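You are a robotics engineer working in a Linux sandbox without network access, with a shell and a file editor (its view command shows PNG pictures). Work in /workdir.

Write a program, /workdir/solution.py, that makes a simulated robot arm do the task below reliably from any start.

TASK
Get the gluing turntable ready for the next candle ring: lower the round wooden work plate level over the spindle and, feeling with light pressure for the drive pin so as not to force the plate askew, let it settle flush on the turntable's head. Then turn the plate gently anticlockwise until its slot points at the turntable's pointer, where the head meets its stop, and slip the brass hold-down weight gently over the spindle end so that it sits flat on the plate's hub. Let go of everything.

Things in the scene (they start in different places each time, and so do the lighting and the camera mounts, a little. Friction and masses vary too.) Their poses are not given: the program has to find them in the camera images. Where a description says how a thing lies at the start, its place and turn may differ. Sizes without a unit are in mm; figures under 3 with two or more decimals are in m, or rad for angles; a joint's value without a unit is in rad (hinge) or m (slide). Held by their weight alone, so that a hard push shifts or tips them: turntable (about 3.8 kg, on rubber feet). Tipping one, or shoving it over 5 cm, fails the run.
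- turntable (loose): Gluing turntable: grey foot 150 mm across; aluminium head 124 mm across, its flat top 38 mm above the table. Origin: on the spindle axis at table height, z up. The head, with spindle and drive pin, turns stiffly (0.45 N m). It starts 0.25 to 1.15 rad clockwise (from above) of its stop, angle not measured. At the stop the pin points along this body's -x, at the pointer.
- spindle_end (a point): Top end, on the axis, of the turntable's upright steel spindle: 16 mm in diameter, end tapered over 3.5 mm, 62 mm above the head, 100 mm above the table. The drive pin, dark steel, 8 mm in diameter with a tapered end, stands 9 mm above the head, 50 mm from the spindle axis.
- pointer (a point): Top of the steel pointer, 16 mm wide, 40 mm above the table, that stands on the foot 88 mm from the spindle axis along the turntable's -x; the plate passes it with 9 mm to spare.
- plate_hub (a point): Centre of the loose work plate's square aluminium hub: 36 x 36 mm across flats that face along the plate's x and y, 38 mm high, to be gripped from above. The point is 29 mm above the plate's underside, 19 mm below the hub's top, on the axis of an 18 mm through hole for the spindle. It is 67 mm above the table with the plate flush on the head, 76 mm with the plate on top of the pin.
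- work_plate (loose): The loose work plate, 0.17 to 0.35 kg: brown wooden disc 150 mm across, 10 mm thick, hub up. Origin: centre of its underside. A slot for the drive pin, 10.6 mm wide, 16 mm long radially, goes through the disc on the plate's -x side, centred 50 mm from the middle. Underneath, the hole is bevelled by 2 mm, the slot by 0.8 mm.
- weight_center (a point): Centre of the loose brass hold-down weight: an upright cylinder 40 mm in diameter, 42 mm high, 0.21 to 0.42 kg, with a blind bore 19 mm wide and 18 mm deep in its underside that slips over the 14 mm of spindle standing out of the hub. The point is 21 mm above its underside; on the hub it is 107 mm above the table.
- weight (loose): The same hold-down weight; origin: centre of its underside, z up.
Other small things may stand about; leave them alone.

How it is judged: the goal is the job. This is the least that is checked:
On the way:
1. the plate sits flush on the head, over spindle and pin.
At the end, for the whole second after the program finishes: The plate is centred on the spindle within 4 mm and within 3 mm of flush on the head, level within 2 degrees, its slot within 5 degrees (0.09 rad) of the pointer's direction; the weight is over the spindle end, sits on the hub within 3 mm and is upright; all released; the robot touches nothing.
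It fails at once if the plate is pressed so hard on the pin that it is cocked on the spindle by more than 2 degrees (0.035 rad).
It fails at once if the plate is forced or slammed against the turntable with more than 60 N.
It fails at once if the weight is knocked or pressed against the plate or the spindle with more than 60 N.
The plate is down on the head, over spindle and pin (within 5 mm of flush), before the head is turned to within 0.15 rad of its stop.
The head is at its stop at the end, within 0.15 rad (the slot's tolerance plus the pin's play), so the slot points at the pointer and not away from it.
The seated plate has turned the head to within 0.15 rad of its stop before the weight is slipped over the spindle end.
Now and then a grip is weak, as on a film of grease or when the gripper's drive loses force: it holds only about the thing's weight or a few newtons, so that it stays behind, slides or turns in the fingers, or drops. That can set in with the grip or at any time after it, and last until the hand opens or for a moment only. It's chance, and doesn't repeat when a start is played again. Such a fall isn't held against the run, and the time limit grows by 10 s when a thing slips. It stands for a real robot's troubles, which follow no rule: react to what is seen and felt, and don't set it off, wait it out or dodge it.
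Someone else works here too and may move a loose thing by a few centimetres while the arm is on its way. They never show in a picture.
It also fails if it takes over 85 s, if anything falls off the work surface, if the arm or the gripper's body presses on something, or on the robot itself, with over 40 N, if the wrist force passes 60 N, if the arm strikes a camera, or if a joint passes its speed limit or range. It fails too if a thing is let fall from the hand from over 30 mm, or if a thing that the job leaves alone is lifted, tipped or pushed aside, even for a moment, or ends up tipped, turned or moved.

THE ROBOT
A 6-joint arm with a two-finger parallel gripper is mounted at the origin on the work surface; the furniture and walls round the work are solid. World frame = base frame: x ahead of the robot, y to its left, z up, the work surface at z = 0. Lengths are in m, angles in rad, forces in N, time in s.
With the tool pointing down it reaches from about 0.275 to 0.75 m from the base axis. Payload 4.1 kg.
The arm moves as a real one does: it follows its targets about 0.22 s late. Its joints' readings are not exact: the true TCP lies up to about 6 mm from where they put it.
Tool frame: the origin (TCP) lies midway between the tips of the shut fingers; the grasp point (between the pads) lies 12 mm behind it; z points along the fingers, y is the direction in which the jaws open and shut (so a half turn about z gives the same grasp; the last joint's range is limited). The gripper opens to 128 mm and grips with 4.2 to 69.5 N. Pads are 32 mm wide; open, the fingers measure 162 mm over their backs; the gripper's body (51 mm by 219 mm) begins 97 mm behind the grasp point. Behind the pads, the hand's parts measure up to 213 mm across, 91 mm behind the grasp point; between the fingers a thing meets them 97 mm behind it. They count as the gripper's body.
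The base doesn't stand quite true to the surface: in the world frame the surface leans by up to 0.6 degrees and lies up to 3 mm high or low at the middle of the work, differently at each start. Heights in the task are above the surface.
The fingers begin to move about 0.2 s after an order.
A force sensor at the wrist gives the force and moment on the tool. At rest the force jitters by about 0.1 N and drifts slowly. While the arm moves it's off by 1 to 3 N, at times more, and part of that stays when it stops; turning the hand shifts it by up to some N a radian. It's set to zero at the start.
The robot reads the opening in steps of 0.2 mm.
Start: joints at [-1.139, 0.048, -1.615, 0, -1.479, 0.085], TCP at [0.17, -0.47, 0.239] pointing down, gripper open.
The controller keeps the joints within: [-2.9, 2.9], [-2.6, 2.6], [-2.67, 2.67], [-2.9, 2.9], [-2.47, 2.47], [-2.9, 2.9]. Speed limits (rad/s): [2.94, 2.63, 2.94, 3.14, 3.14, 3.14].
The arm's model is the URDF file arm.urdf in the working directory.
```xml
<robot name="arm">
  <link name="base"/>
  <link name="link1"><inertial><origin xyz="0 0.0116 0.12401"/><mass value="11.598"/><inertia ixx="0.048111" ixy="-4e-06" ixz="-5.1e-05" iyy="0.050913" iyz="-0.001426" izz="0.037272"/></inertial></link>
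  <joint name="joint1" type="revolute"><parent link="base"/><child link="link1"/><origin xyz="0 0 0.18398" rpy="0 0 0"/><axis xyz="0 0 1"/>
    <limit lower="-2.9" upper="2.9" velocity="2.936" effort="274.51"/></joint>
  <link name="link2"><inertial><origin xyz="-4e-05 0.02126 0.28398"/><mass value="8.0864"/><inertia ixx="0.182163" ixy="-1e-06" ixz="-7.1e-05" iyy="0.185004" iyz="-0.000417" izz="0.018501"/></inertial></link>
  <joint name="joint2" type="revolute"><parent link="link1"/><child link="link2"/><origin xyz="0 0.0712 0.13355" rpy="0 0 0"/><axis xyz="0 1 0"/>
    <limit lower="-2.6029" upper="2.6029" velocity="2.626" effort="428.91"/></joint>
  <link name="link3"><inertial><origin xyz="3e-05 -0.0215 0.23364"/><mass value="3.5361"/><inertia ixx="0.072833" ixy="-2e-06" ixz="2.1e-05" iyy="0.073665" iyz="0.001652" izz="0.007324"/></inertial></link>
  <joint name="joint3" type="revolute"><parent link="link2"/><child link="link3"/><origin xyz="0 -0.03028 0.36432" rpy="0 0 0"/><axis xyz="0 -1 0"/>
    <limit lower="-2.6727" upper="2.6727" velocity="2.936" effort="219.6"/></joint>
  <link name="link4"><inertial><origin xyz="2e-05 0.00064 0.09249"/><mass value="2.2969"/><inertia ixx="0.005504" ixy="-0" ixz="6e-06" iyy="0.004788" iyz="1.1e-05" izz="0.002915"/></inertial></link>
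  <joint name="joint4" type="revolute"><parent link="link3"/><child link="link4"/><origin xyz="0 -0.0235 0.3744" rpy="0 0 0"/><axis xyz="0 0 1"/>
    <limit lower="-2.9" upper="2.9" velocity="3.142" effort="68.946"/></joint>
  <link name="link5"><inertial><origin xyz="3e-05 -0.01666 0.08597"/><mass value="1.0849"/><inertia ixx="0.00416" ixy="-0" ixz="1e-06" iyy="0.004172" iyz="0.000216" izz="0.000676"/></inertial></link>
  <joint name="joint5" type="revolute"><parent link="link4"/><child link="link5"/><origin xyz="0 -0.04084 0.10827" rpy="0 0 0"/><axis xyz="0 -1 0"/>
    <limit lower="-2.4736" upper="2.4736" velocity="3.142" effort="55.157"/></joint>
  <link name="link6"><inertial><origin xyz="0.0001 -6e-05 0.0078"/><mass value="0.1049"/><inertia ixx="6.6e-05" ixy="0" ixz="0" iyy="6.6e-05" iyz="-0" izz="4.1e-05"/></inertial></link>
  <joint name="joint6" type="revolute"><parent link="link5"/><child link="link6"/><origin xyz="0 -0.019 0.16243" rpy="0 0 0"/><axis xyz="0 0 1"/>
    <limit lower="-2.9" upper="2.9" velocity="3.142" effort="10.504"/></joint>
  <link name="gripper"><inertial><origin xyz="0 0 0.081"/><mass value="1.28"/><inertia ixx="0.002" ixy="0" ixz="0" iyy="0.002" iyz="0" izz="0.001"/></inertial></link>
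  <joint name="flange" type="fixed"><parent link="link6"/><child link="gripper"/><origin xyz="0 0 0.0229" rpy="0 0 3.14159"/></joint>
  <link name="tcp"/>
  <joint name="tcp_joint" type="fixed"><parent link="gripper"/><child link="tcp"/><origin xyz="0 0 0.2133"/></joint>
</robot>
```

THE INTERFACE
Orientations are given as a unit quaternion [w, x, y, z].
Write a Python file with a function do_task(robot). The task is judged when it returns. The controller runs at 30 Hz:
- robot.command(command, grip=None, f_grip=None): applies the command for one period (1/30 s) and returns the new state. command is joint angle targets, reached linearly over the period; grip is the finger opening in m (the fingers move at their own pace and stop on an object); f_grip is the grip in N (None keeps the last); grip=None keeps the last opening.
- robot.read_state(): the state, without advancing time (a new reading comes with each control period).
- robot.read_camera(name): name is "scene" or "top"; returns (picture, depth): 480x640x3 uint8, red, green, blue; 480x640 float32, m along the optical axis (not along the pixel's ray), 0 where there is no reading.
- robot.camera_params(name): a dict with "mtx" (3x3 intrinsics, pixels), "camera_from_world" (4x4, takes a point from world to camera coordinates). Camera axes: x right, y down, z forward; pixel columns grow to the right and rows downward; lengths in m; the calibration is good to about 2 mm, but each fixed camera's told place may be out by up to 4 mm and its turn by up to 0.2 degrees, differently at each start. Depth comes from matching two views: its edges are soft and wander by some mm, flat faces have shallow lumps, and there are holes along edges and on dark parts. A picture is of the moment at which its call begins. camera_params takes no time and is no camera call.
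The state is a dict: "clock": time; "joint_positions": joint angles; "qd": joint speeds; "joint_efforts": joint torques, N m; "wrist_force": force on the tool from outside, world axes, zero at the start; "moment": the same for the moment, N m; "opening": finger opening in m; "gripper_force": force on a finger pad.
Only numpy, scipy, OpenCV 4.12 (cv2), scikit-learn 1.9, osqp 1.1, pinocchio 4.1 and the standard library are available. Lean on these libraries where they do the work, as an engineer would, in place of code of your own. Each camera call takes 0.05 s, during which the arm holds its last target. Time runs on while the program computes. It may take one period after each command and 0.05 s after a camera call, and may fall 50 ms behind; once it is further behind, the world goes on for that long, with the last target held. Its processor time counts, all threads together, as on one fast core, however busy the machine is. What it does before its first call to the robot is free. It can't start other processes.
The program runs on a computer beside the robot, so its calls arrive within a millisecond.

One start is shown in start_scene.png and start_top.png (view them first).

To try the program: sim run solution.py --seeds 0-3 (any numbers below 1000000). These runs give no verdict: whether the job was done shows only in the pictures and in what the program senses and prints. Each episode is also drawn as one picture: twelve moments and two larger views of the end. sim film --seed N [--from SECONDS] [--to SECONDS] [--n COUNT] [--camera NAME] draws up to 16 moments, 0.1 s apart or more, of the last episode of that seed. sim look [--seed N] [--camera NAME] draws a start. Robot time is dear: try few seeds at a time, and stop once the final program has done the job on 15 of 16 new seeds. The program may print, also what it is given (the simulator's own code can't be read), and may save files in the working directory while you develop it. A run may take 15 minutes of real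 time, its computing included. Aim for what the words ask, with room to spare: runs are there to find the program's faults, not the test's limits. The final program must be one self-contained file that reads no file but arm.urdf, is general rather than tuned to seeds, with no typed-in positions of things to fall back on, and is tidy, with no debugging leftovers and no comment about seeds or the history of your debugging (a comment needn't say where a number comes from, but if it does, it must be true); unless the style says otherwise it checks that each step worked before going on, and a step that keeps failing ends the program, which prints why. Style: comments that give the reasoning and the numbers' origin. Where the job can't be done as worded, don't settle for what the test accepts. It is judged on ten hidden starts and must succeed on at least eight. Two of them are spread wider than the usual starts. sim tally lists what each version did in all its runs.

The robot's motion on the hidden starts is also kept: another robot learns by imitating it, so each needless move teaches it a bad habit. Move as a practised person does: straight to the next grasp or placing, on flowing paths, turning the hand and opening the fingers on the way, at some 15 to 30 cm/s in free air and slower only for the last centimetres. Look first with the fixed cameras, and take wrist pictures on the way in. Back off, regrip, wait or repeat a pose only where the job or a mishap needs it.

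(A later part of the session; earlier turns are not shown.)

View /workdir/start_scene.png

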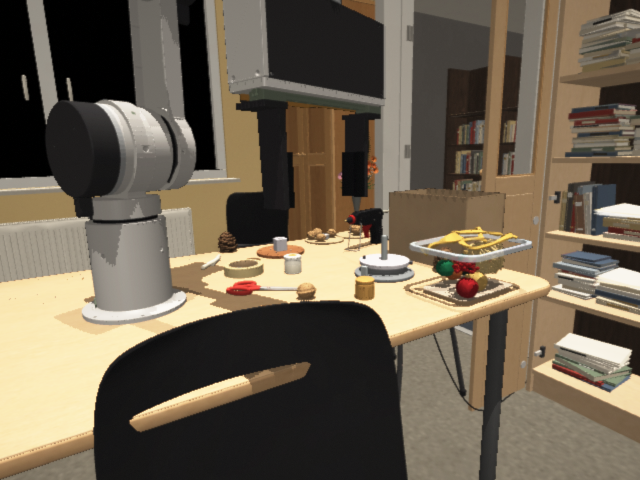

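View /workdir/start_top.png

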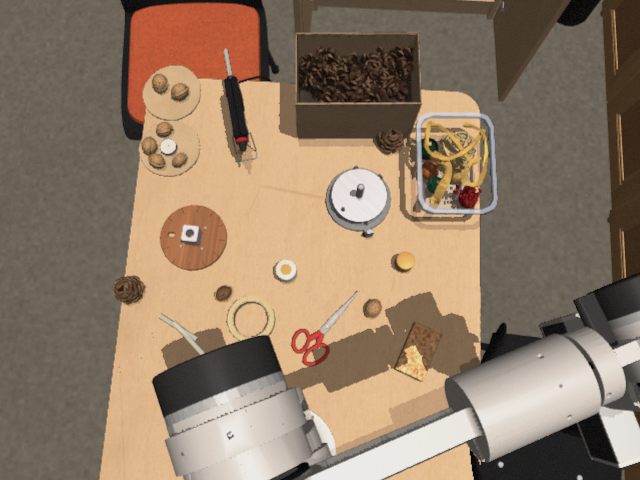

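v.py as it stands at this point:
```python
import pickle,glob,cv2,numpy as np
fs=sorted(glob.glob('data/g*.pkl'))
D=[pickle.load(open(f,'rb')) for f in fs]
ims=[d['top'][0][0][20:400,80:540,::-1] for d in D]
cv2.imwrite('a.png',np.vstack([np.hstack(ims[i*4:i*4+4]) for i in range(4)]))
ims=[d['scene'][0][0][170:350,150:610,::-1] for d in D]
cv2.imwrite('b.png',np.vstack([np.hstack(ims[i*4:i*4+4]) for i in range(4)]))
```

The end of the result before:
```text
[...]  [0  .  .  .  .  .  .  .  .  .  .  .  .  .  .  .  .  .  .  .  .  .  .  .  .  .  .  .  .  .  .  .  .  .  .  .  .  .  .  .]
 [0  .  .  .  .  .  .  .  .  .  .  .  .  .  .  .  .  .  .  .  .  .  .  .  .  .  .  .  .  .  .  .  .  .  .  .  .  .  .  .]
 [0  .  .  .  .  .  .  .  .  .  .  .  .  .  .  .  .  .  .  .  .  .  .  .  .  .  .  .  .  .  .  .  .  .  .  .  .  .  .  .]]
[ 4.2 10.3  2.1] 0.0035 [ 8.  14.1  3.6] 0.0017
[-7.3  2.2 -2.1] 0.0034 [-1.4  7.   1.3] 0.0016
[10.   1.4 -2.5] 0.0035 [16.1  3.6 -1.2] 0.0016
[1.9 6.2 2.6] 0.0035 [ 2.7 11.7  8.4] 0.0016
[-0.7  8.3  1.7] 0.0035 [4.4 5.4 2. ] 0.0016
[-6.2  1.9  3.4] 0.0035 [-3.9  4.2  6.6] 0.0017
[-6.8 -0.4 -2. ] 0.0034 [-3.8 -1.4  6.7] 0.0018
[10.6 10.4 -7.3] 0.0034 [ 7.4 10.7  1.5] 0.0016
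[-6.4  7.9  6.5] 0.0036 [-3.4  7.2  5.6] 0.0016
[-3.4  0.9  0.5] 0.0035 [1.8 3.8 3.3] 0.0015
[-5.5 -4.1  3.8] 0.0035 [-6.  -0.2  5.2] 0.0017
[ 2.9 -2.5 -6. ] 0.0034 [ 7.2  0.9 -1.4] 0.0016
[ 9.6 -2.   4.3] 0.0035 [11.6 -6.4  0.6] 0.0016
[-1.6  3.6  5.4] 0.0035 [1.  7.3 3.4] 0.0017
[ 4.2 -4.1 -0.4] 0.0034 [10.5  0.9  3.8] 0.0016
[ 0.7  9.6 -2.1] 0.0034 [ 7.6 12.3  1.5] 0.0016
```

```bash
cd /workdir; cat > per.py <<'E'
import numpy as np, cv2
cv2.setNumThreads(1)
MM=1e-3
def unit(a): 
    a=np.asarray(a,float); return np.stack([np.cos(a),np.sin(a)],-1)
def wrap(a): return (a+np.pi)%(2*np.pi)-np.pi
class View:
    def __init__(s,rgb,depth,p,table=None):
        s.rgb,s.depth=rgb,depth; s.K=p['mtx']; s.T=p['camera_from_world']
        s.eye=-s.T[:3,:3].T@s.T[:3,3]; s.table=table
    def cloud(s,step=1):
        d=s.depth[::step,::step]; v,u=np.nonzero(d); z=d[v,u]
        P=np.stack([(u*step-s.K[0,2])/s.K[0,0]*z,(v*step-s.K[1,2])/s.K[1,1]*z,z],-1)
        return P@s.T[:3,:3]+s.eye, s.rgb[::step,::step][v,u]
    def project(s,xy,h):
        P=s.table.point(xy,h)@s.T[:3,:3].T+s.T[:3,3]; uv=P@s.K.T
        return (uv[...,:2]/uv[...,2:]).astype(np.float32),P[...,2]
    def colour(s,xy,h):
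        uv,_=s.project(xy,h)
        return cv2.remap(s.rgb,uv.reshape(-1,uv.shape[-2],2),None,cv2.INTER_LINEAR).reshape(uv.shape[:-1]+(3,)).astype(float)+4
class Table:
    def __init__(s,view):
        P,_=view.cloud(4); P=P[(np.abs(P[:,2])<.025)&(np.hypot(P[:,0],P[:,1])<.8)]
        A=np.c_[P[:,:2],np.ones(len(P))]; keep=np.ones(len(P),bool)
        for tol in (.012,.008,.006,.006,.006):
            s.c=np.linalg.lstsq(A[keep],P[keep,2],rcond=None)[0]; keep=np.abs(A@s.c-P[:,2])<tol
        s.n=np.r_[-s.c[:2],1]; s.n/=np.linalg.norm(s.n)
    def point(s,xy,h):
        xy=np.asarray(xy); z=xy@s.c[:2]+s.c[2]
        return np.concatenate([xy,z[...,None]],-1)+np.asarray(h)[...,None]*s.n
    def level(s,P):
        h=P[...,2]-P[...,:2]@s.c[:2]-s.c[2]
        return np.concatenate([P[...,:2]-h[...,None]*s.n[:2],h[...,None]],-1)
def red(c): return np.log(c[...,0]/c[...,1])
def warm(c): return np.log(c[...,0]/c[...,2])
def blue(c): return c[...,2]
CELL=.004; ORG=np.array([.1,-.65]); SH=(180,325)
def ring(a,b):
    n=int(b/CELL)+1; r=np.hypot(*np.mgrid[-n:n+1,-n:n+1])*CELL; k=((r>=a)&(r<=b)).astype(np.float32); return k/k.sum()
def coarse(v):
    P,c=v.cloud(); P=v.table.level(P); ij=np.round((P[:,:2]-ORG)/CELL).astype(int)
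    k=(ij>=0).all(1)&(ij<SH).all(1)&(P[:,2]>-.02)&(P[:,2]<.2); idx=ij[k,0]*SH[1]+ij[k,1]; h=P[k,2]; c=c[k]+4.
    n=np.bincount(idx,minlength=SH[0]*SH[1]).reshape(SH).astype(np.float32)
    def share(m,a,b):
        g=np.bincount(idx,m,minlength=n.size).reshape(SH).astype(np.float32)
        return cv2.filter2D(g/np.maximum(n,1),-1,ring(a,b))
    r,w=red(c),warm(c); flat=np.abs(h)<.004; r0,w0=np.median(r[flat]),np.median(w[flat])
    S={}
    S['tt']=share((h>.028)&(h<.05)&(w<w0-.25),.015,.056)
    S['plate']=share((h<.022)&(r>r0+.1),.032,.07)*share((h>.025)&(h<.06)&(w<w0-.2),0,.02)
    S['weight']=share((h>.033)&(h<.052)&(w>w0+.05),0,.018)*share(h<.02,.028,.036)
    out={}
    for k,s in S.items():
        ij=np.unravel_index(s.argmax(),SH); b=s.max(); s=s.copy(); cv2.circle(s,(int(ij[1]),int(ij[0])),12,0,-1)
        out[k]=(ORG+np.array(ij)*CELL,b,s.max())
    return out,(r0,w0)
def edges(v,pts,nrm,h,feat,reach):
    t=np.arange(-reach,reach+1e-9,.0005)
    f=feat(v.colour(pts[:,None]+t[:,None]*nrm[:,None],np.broadcast_to(np.asarray(h)[...,None],(len(pts),len(t)))))
    f=cv2.GaussianBlur(f,(9,1),2.,sigmaY=.01)
    g=f[:,:-2]-f[:,2:]; i=np.clip(g.argmax(1),1,g.shape[1]-2); a,b,c=(g[np.arange(len(g)),i+k] for k in(-1,0,1))
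    return t[i+1]+.0005*np.clip(.5*(a-c)/np.minimum(a-2*b+c,-1e-9),-1,1),b
def solve(A,d,g):
    w0=np.clip(g/max(np.percentile(g,60),1e-9),0,1); w=w0
    for s in (.004,.002,.001,.0007,.0007):
        x=np.linalg.lstsq(A*w[:,None],d*w,rcond=None)[0]; r=d-A@x; w=w0/(1+(r/s)**2)
    return x,np.mean(np.abs(r)<.001)
def circle(v,c,R,h,feat,hlow=None):
    n=unit(np.linspace(0,2*np.pi,64,endpoint=False)); hh=np.full(64,h)
    if hlow is not None: hh[n@(v.eye[:2]-c)>0]=hlow
    for reach in (.008,.004):
        d,g=edges(v,c+R*n,n,hh,feat,reach); x,q=solve(np.c_[n,np.ones(64)],d,g); c=c+x[:2]
    return c,x[2],q
def square(v,c,h):
    a=np.linspace(0,2*np.pi,96,endpoint=False); b=blue(v.colour(c+.0205*unit(a),h))
    yaw=np.angle(-(b*np.exp(4j*a)).sum())/4
    for reach in (.005,.004,.003):
        n=unit(yaw+np.repeat(np.arange(4),9)*np.pi/2); s=np.tile(np.linspace(-.013,.013,9),4)
        d,g=edges(v,c+.018*n+s[:,None]*n[:,::-1]*[-1,1],n,h,blue,reach)
        x,q=solve(np.c_[n,-s,np.ones(36)],d,g); c=c+x[:2]; yaw+=x[2]
    return c,yaw,x[3],q
def patch(v,c,ang,R,h,dr,dt):
    o=np.array([(a,b) for a in dr for b in dt]); n=unit(ang)
    return v.colour(c+(R+o[:,0])[None,:,None]*n[:,None]+o[:,1][None,:,None]*(n[:,::-1]*[-1,1])[:,None],h)
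def plate(v,c):
    c,dr,q=circle(v,c,.075,.01,red,0.)
    c2,yaw,ds,q2=square(v,c,.048)
    s=red(patch(v,c2,yaw+np.arange(4)*np.pi/2,.05,.01,np.linspace(-.005,.005,5),np.linspace(-.003,.003,3))).mean(1)
    return c2,wrap(yaw+s.argmin()*np.pi/2),dict(rim=((c-c2)*1e3).round(1),dr=round(dr*1e3,1),q=round(q,2),ds=round(ds*1e3,1),q2=round(q2,2),s=np.sort(s).round(2))
def turntable(v,c):
    c,dr,q=circle(v,c,.062,.038,blue)
    a=np.arange(0,2*np.pi,.01)
    g=warm(patch(v,c,a,.088,.034,[-.002,0,.002],np.linspace(-.007,.007,7))).mean(1)
    P=v.table.level(v.cloud()[0]); d=P[:,:2]-c; r=np.hypot(*d.T); k=(r>.08)&(r<.098)&(P[:,2]>.018)&(P[:,2]<.05)
    pa=np.arctan2(d[k,1],d[k,0]); cnt=(np.abs(wrap(a[:,None]-pa))<.1).sum(1); a0=a[cnt.argmax()]
    g[np.abs(wrap(a-a0))>.25]=9; ptr=a[g.argmin()]
    a=ptr-np.arange(.05,1.4,.004); b=patch(v,c,a,.05,.043,[-.002,0,.002],[-.002,0,.002]).mean((1,2))
    return c,ptr,a[b.argmin()],dict(dr=round(dr*1e3,1),q=round(q,2),a0=round(a0-ptr,3),n=cnt.max(),dark=round(b.min()/np.median(b),2))
def weight(v,c):
    c,dr,q=circle(v,c,.02,.042,warm,0.)
    return c,dict(dr=round(dr*1e3,1),q=round(q,2))
E
cat > t1.py <<'E'
import pickle,glob,time
from per import *
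D=[pickle.load(open(f,'rb')) for f in sorted(glob.glob('data/g*.pkl'))]
def crop(v,c,h,half,marks,N=240):
    g=np.linspace(half,-half,N);X,Y=np.meshgrid(g,g,indexing='ij');im=np.clip(v.colour(np.stack([X,Y],-1)+c,h)-4,0,255).astype(np.uint8)[...,::-1].copy()
    for p,r in marks:
        ij=(half-(p-c))/(2*half)*(N-1);cv2.circle(im,(int(ij[1]*16),int(ij[0]*16)),int(r/(2*half)*N*16),(255,0,0),1,cv2.LINE_AA,4)
    return im
T=[]
for i,d in enumerate(D):
    t=time.time();v=View(*d['top'][0],d['top_p']);v.table=Table(v);o,ref=coarse(v)
    p=plate(v,o['plate'][0]);tt=turntable(v,o['tt'][0]);w=weight(v,o['weight'][0])
    print(i,round(time.time()-t,3),np.round(ref,2),{k:np.round(x[1:],2).tolist() for k,x in o.items()});print('  ',p[0].round(3),p[2]);print('  ',tt[0].round(3),round(tt[1],2),round(tt[1]-tt[2],2),tt[3],w[0].round(3),w[1])
    T.append(np.hstack([crop(v,p[0],.01,.08,[(p[0]+.05*unit(p[1]),.008),(p[0],.075)]),crop(v,tt[0],.04,.1,[(tt[0],.062),(tt[0]+.05*unit(tt[2]),.006),(tt[0]+.088*unit(tt[1]),.009)]),crop(v,w[0],.042,.04,[(w[0],.02)])]))
cv2.imwrite('a.png',np.vstack([np.hstack(T[i:i+2]) for i in range(0,16,2)]))
E
python t1.py | sed 's/np.float64//g;s/np.int64//g'
```

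View /workdir/a.png

```text
0 0.145 [0.21 0.48] {'tt': [0.9700000286102295, 0.4699999988079071], 'plate': [0.8299999833106995, 0.0], 'weight': [0.6499999761581421, 0.3499999940395355]}
   [0.486 0.249] {'rim': array([ 0.4, -0.2]), 'dr': (-1.0), 'q': (0.98), 'ds': (-0.2), 'q2': (1.0), 's': array([0.25, 0.39, 0.39, 0.39])}
   [ 0.593 -0.008] 2.81 0.63 {'dr': (-0.4), 'q': (0.98), 'a0': (-0.06), 'n': (34), 'dark': (0.42)} [ 0.523 -0.198] {'dr': (-1.1), 'q': (0.94)}
1 0.092 [0.22 0.52] {'tt': [0.9900000095367432, 0.5199999809265137], 'plate': [0.7799999713897705, 0.019999999552965164], 'weight': [0.8399999737739563, 0.3499999940395355]}
   [0.455 0.169] {'rim': array([0. , 0.4]), 'dr': (-1.0), 'q': (1.0), 'ds': (-0.1), 'q2': (1.0), 's': array([0.24, 0.45, 0.45, 0.45])}
   [ 0.586 -0.039] 3.49 0.81 {'dr': (-0.3), 'q': (1.0), 'a0': (0.07), 'n': (40), 'dark': (0.46)} [ 0.382 -0.233] {'dr': (-1.1), 'q': (0.98)}
2 0.098 [0.2  0.45] {'tt': [0.9800000190734863, 0.49000000953674316], 'plate': [0.8100000023841858, 0.0], 'weight': [0.7300000190734863, 0.4000000059604645]}
   [0.49  0.272] {'rim': array([0.3, 0.2]), 'dr': (-1.1), 'q': (1.0), 'ds': (-0.2), 'q2': (0.94), 's': array([0.22, 0.37, 0.38, 0.38])}
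   [ 0.586 -0.105] 3.19 1.04 {'dr': (-0.3), 'q': (0.98), 'a0': (0.0), 'n': (20), 'dark': (0.4)} [ 0.381 -0.207] {'dr': (-1.3), 'q': (0.97)}
3 0.091 [0.2  0.46] {'tt': [0.9800000190734863, 0.4699999988079071], 'plate': [0.8199999928474426, 0.0], 'weight': [0.8199999928474426, 0.4099999964237213]}
   [0.526 0.139] {'rim': array([ 0., -0.]), 'dr': (-1.0), 'q': (0.98), 'ds': (-0.1), 'q2': (1.0), 's': array([0.23, 0.4 , 0.4 , 0.4 ])}
   [ 0.577 -0.086] 2.72 0.43 {'dr': (-0.3), 'q': (1.0), 'a0': (-0.03), 'n': (20), 'dark': (0.39)} [ 0.383 -0.226] {'dr': (-0.9), 'q': (0.89)}
4 0.091 [0.07 0.36] {'tt': [0.9800000190734863, 0.49000000953674316], 'plate': [0.8899999856948853, 0.03999999910593033], 'weight': [0.7300000190734863, 0.33000001311302185]}
   [0.52  0.158] {'rim': array([0.6, 0.3]), 'dr': (-1.4), 'q': (0.98), 'ds': (-0.2), 'q2': (1.0), 's': array([0.11, 0.42, 0.42, 0.42])}
   [ 0.521 -0.12 ] 2.93 1.09 {'dr': (-0.6), 'q': (1.0), 'a0': (0.04), 'n': (38), 'dark': (0.43)} [ 0.452 -0.31 ] {'dr': (-1.2), 'q': (0.89)}
5 0.094 [0.08 0.34] {'tt': [0.9900000095367432, 0.5], 'plate': [0.7599999904632568, 0.029999999329447746], 'weight': [0.7799999713897705, 0.3400000035762787]}
   [0.502 0.152] {'rim': array([0.3, 0.5]), 'dr': (-0.8), 'q': (0.97), 'ds': (-0.1), 'q2': (1.0), 's': array([0.13, 0.35, 0.35, 0.36])}
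   [ 0.554 -0.039] 3.03 0.27 {'dr': (-0.4), 'q': (1.0), 'a0': (-0.01), 'n': (41), 'dark': (0.52)} [ 0.389 -0.235] {'dr': (-0.9), 'q': (0.72)}
6 0.092 [0.05 0.33] {'tt': [0.9800000190734863, 0.5099999904632568], 'plate': [0.8399999737739563, 0.05999999865889549], 'weight': [0.8100000023841858, 0.5099999904632568]}
   [0.512 0.18 ] {'rim': array([0.3, 0.2]), 'dr': (-0.9), 'q': (0.98), 'ds': (-0.1), 'q2': (0.97), 's': array([0.1, 0.4, 0.4, 0.4])}
   [ 0.559 -0.118] 2.76 0.59 {'dr': (-0.3), 'q': (1.0), 'a0': (-0.03), 'n': (43), 'dark': (0.44)} [ 0.465 -0.338] {'dr': (-1.0), 'q': (0.95)}
7 0.098 [0.15 0.42] {'tt': [0.9700000286102295, 0.46000000834465027], 'plate': [0.8100000023841858, 0.019999999552965164], 'weight': [0.8100000023841858, 0.33000001311302185]}
   [0.493 0.132] {'rim': array([0.2, 0.2]), 'dr': (-0.5), 'q': (1.0), 'ds': (0.0), 'q2': (1.0), 's': array([0.17, 0.41, 0.41, 0.41])}
   [ 0.602 -0.098] 2.89 0.87 {'dr': (0.1), 'q': (1.0), 'a0': (0.04), 'n': (29), 'dark': (0.39)} [ 0.329 -0.334] {'dr': (-0.8), 'q': (0.92)}
8 0.097 [0.21 0.48] {'tt': [0.9900000095367432, 0.550000011920929], 'plate': [0.8899999856948853, 0.0], 'weight': [0.6700000166893005, 0.4099999964237213]}
   [0.515 0.199] {'rim': array([0.6, 0.2]), 'dr': (-1.4), 'q': (0.98), 'ds': (-0.2), 'q2': (0.97), 's': array([0.24, 0.4 , 0.4 , 0.4 ])}
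   [ 0.513 -0.133] 2.81 0.69 {'dr': (-0.5), 'q': (1.0), 'a0': (0.04), 'n': (37), 'dark': (0.47)} [ 0.441 -0.274] {'dr': (-1.1), 'q': (0.97)}
9 0.099 [0.08 0.39] {'tt': [0.9800000190734863, 0.5], 'plate': [0.8799999952316284, 0.07000000029802322], 'weight': [0.5600000023841858, 0.3499999940395355]}
   [0.472 0.249] {'rim': array([0.2, 0. ]), 'dr': (-1.0), 'q': (0.95), 'ds': (-0.0), 'q2': (0.97), 's': array([0.12, 0.43, 0.44, 0.44])}
   [0.54  0.043] 3.39 0.37 {'dr': (-0.3), 'q': (1.0), 'a0': (0.01), 'n': (23), 'dark': (0.43)} [ 0.383 -0.308] {'dr': (-1.2), 'q': (0.95)}
10 0.095 [0.13 0.41] {'tt': [0.9700000286102295, 0.5299999713897705], 'plate': [0.8600000143051147, 0.019999999552965164], 'weight': [0.699999988079071, 0.44999998807907104]}
   [0.424 0.282] {'rim': array([-0.1,  0.4]), 'dr': (-1.2), 'q': (1.0), 'ds': (-0.2), 'q2': (1.0), 's': array([0.17, 0.4 , 0.4 , 0.41])}
   [ 0.539 -0.144] 3.32 0.44 {'dr': (-0.5), 'q': (0.98), 'a0': (0.11), 'n': (26), 'dark': (0.43)} [ 0.464 -0.361] {'dr': (-1.2), 'q': (0.95)}
11 0.095 [0.21 0.46] {'tt': [0.9800000190734863, 0.5], 'plate': [0.8500000238418579, 0.0], 'weight': [0.7200000286102295, 0.46000000834465027]}
   [0.454 0.217] {'rim': array([-0.2, -0.2]), 'dr': (-0.9), 'q': (0.97), 'ds': (-0.2), 'q2': (1.0), 's': array([0.25, 0.39, 0.39, 0.39])}
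   [ 0.581 -0.08 ] 2.74 1.02 {'dr': (-0.2), 'q': (1.0), 'a0': (-0.02), 'n': (44), 'dark': (0.42)} [ 0.485 -0.184] {'dr': (-1.4), 'q': (1.0)}
12 0.097 [0.17 0.43] {'tt': [0.9700000286102295, 0.44999998807907104], 'plate': [0.7900000214576721, 0.0], 'weight': [0.8600000143051147, 0.33000001311302185]}
   [0.529 0.14 ] {'rim': array([0.6, 0.2]), 'dr': (-1.4), 'q': (0.97), 'ds': (-0.0), 'q2': (0.97), 's': array([0.19, 0.4 , 0.4 , 0.4 ])}
   [ 0.505 -0.063] 2.85 0.84 {'dr': (-0.6), 'q': (1.0), 'a0': (-0.02), 'n': (26), 'dark': (0.43)} [ 0.539 -0.191] {'dr': (-1.5), 'q': (0.89)}
13 0.097 [0.19 0.44] {'tt': [0.9700000286102295, 0.5], 'plate': [0.7300000190734863, 0.0], 'weight': [0.75, 0.36000001430511475]}
   [0.431 0.25 ] {'rim': array([0.2, 0.4]), 'dr': (-1.4), 'q': (0.98), 'ds': (-0.2), 'q2': (0.97), 's': array([0.21, 0.37, 0.37, 0.37])}
   [ 0.572 -0.022] 2.93 1.08 {'dr': (-0.6), 'q': (0.98), 'a0': (0.02), 'n': (46), 'dark': (0.47)} [ 0.464 -0.351] {'dr': (-1.0), 'q': (0.95)}
14 0.094 [0.2  0.47] {'tt': [0.9800000190734863, 0.5400000214576721], 'plate': [0.8399999737739563, 0.019999999552965164], 'weight': [0.7900000214576721, 0.4300000071525574]}
   [0.502 0.143] {'rim': array([0.6, 0.4]), 'dr': (-1.0), 'q': (1.0), 'ds': (-0.1), 'q2': (1.0), 's': array([0.23, 0.4 , 0.41, 0.41])}
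   [ 0.578 -0.032] 3.43 0.53 {'dr': (-0.4), 'q': (0.98), 'a0': (0.08), 'n': (35), 'dark': (0.44)} [ 0.516 -0.175] {'dr': (-1.0), 'q': (0.95)}
15 0.097 [0.06 0.34] {'tt': [0.9800000190734863, 0.5], 'plate': [0.6700000166893005, 0.019999999552965164], 'weight': [0.7099999785423279, 0.46000000834465027]}
   [0.451 0.19 ] {'rim': array([0.5, 0.4]), 'dr': (-0.9), 'q': (0.97), 'ds': (-0.2), 'q2': (0.97), 's': array([0.1 , 0.37, 0.37, 0.37])}
   [ 0.517 -0.033] 2.73 0.62 {'dr': (-0.4), 'q': (1.0), 'a0': (0.02), 'n': (30), 'dark': (0.53)} [ 0.38  -0.307] {'dr': (-0.7), 'q': (0.81)}
```

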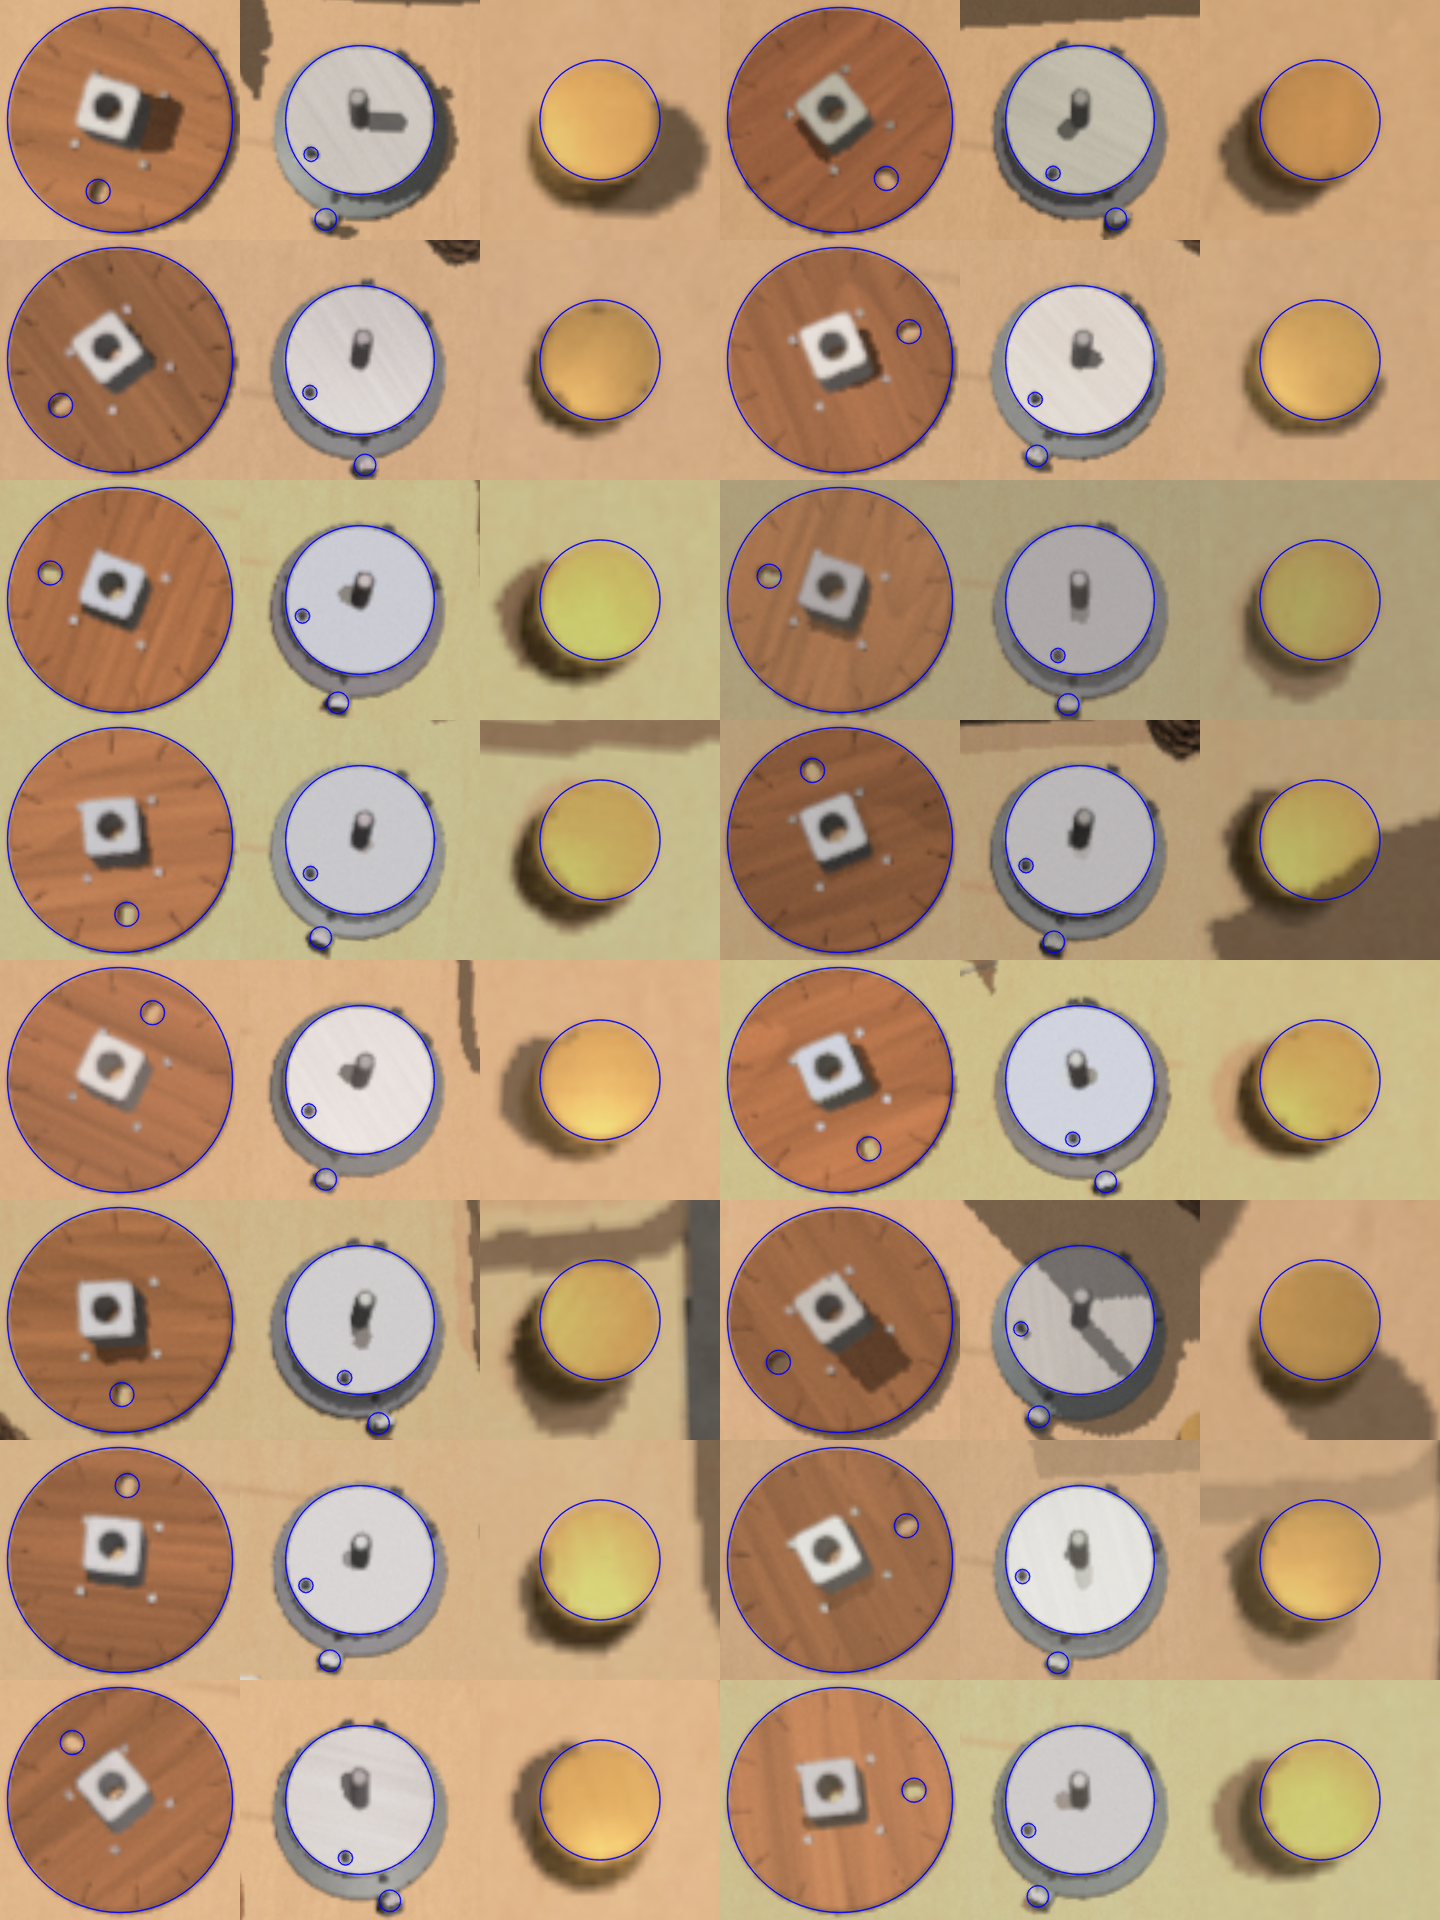

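```bash
cd /workdir; cat > exp.py <<'E'
import sys; sys.path.insert(0,'/workdir')
import pickle,time, pinocchio as pin
exec(open('per.py').read())
M=pin.buildModelFromUrdf('arm.urdf');Dt=M.createData();F=M.getFrameId('tcp')
def fk(q): pin.framesForwardKinematics(M,Dt,q); return Dt.oMf[F].copy()
def rot(yaw,n):
    z=-n;x=np.r_[unit(yaw),0];x-=z*(x@z);x/=np.linalg.norm(x);return np.c_[x,np.cross(z,x),z]
def ik(p,R,q):
    for _ in range(8):
        T=fk(q);e=np.r_[p-T.translation,pin.log3(R@T.rotation.T)]
        if np.abs(e).max()<1e-6:break
        q=q+np.linalg.solve(pin.computeFrameJacobian(M,Dt,q,F,pin.LOCAL_WORLD_ALIGNED),e)
    return q
def do_task(robot):
    L=[];FR=[];S=dict(q=robot.read_state()['joint_positions'],tag='')
    P={c:robot.camera_params(c) for c in('top','scene')}
    def snap(tag): FR.append((tag,robot.read_state(),{c:robot.read_camera(c) for c in P}))
    snap('start')
    v=View(*FR[0][2]['top'],P['top']);v.table=tb=Table(v);o,_=coarse(v)
    pc,ps,_=plate(v,o['plate'][0]);tc,ptr,pa,_=turntable(v,o['tt'][0]);wc,_=weight(v,o['weight'][0])
    T=fk(S['q']);cur=np.r_[tb.level(T.translation),np.arctan2(T.rotation[1,0],T.rotation[0,0])];print(cur,pc,ps,tc,ptr,pa)
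    def cmd(x,**k):
        S['q']=ik(tb.point(x[:2],x[2]),rot(x[3],tb.n),S['q']);s=robot.command(S['q'],**k);T=fk(s['joint_positions'])
        L.append((S['tag'],x.copy(),np.r_[tb.level(T.translation),np.arctan2(T.rotation[1,0],T.rotation[0,0])],s));return s
    def go(x,T,tag,n=0,**k):
        S['tag']=tag;a=cur.copy();N=int(T*30)
        for i in range(1,N+1):
            s=i/N;s=s**3*(10-15*s+6*s*s);cur[:]=a+(np.array(x)-a)*s;cmd(cur,**k)
            if n and i%n==0:snap(tag)
    y0=cur[3]+1.6;y=min((y0+wrap(ps+k*np.pi/2-y0) for k in range(4)),key=lambda a:abs(a-y0))
    go([*pc,.13,y],3.5,'app',12,grip=.08);go([*pc,.017,y],1.5,'down',15);go(cur.copy(),.5,'w');snap('open')
    go(cur.copy(),1.3,'close',grip=0,f_grip=50);snap('closed')
    S['tag']='press'
    for i in range(90):
        cur[2]-=.002/30;s=cmd(cur)
        if s['wrist_force'][2]>12:break
    go(cur.copy(),.7,'presshold');go([*pc,.017,y],.5,'unpress');go(cur.copy(),.5,'w')
    S['tag']='lat'
    go([*pc,.135,y],1.2,'lift',12);go(cur.copy(),.6,'w2');snap('lifted')
    y2=y+wrap(pa-ps)
    go([*tc,.135,y2],2.5,'carry',12);go(cur.copy(),.6,'w3');snap('hover')
    S['tag']='ins';f0=L[-1][3]['wrist_force']
    while cur[2]>.017+.075:
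        cur[2]-=.008/30;s=cmd(cur)
        if s['wrist_force'][2]-f0[2]>6:break
    go(cur.copy(),.6,'w4');snap('ins')
    if cur[2]<.093:
        a=cur.copy()
        for d in([1,0],[-1,0],[0,1],[0,-1]):
            S['tag']='lat%s'%d
            for i in range(100):
                cur[:2]+=np.array(d)*.003/30;s=cmd(cur)
                if -(s['wrist_force']-f0)[:2]@d>9:break
            go(a,.4,'back')
    go([*tc,.14,y2],1,'up');go([*pc,.14,y],2,'ret');go([*pc,.018,y],1.5,'ret');go(cur.copy(),1,'rel',grip=.08);go([*pc,.16,y],1,'ret');go([*wc,.14,-.5+round((y+.5)/np.pi)*np.pi],3,'tow',15);go([*wc,.017,cur[3]],1.5,'dw',15);go(cur.copy(),.5,'w');snap('watw')
    pickle.dump((L,FR,P,tb.c),open('data/e%d.pkl'%time.time_ns(),'wb'))
E
sim run exp.py --seeds 0-2; ls pics
```

```text
seed 0: stopped at 32.17 s: the program stopped with an error, or used up its computing time (32.17 s, 0.07 s of it while the program computed)
  peaks (forces smoothed over 0.04 s; joint_speed as a share of its limit): {'wrist_N': 17.2, 'joint_speed': 0.69}
  printed:
    Traceback (most recent call last):
      File "/workdir/exp.py", line 56, in do_task
        pickle.dump((L,FR,P,tb.c),open('data/e%d.pkl'%time.time_ns(),'wb'))
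        ~~~~~~~~~~~^^^^^^^^^^^^^^^^^^^^^^^^^^^^^^^^^^^^^^^^^^^^^^^^^^^^^^^^
    OSError: [Errno 27] File too large
    [ 0.16996619 -0.46841466  0.23851408 -1.2239791 ] [0.52612072 0.13851594] -1.1817379826990813 [ 0.57743814 -0.08624834] 2.71 2.296
seed 1: stopped at 35.38 s: the program stopped with an error, or used up its computing time (35.38 s, 0.07 s of it while the program computed)
  peaks (forces smoothed over 0.04 s; joint_speed as a share of its limit): {'wrist_N': 6.45, 'joint_speed': 0.34}
  printed:
    Traceback (most recent call last):
      File "/workdir/exp.py", line 56, in do_task
        pickle.dump((L,FR,P,tb.c),open('data/e%d.pkl'%time.time_ns(),'wb'))
        ~~~~~~~~~~~^^^^^^^^^^^^^^^^^^^^^^^^^^^^^^^^^^^^^^^^^^^^^^^^^^^^^^^^
    OSError: [Errno 27] File too large
    [ 0.16775601 -0.46935564  0.23862518 -1.22401396] [0.45534263 0.16863416] -2.4716590641679783 [ 0.5857042  -0.03884998] 3.49 2.6759999999999993
seed 2: stopped at 32.14 s: the program stopped with an error, or used up its computing time (32.14 s, 0.07 s of it while the program computed)
  peaks (forces smoothed over 0.04 s; joint_speed as a share of its limit): {'wrist_N': 17.3, 'joint_speed': 0.38}; upsets: ['work_plate was moved 19 mm at 3.4 s']
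  printed:
    Traceback (most recent call last):
      File "/workdir/exp.py", line 56, in do_task
        pickle.dump((L,FR,P,tb.c),open('data/e%d.pkl'%time.time_ns(),'wb'))
        ~~~~~~~~~~~^^^^^^^^^^^^^^^^^^^^^^^^^^^^^^^^^^^^^^^^^^^^^^^^^^^^^^^^
    OSError: [Errno 27] File too large
    [ 0.17059407 -0.46732857  0.24162867 -1.22399819] [0.48587997 0.24853708] 2.845903165014991 [ 0.59268026 -0.00754136] 2.8000000000000003 2.178
seed 0 drawn, picture: /workdir/pics/film_19_0.png
seed 1 drawn, picture: /workdir/pics/film_19_1.png
seed 2 drawn, picture: /workdir/pics/film_19_2.png
3 run
film_19_0.png
film_19_1.png
film_19_2.png
```

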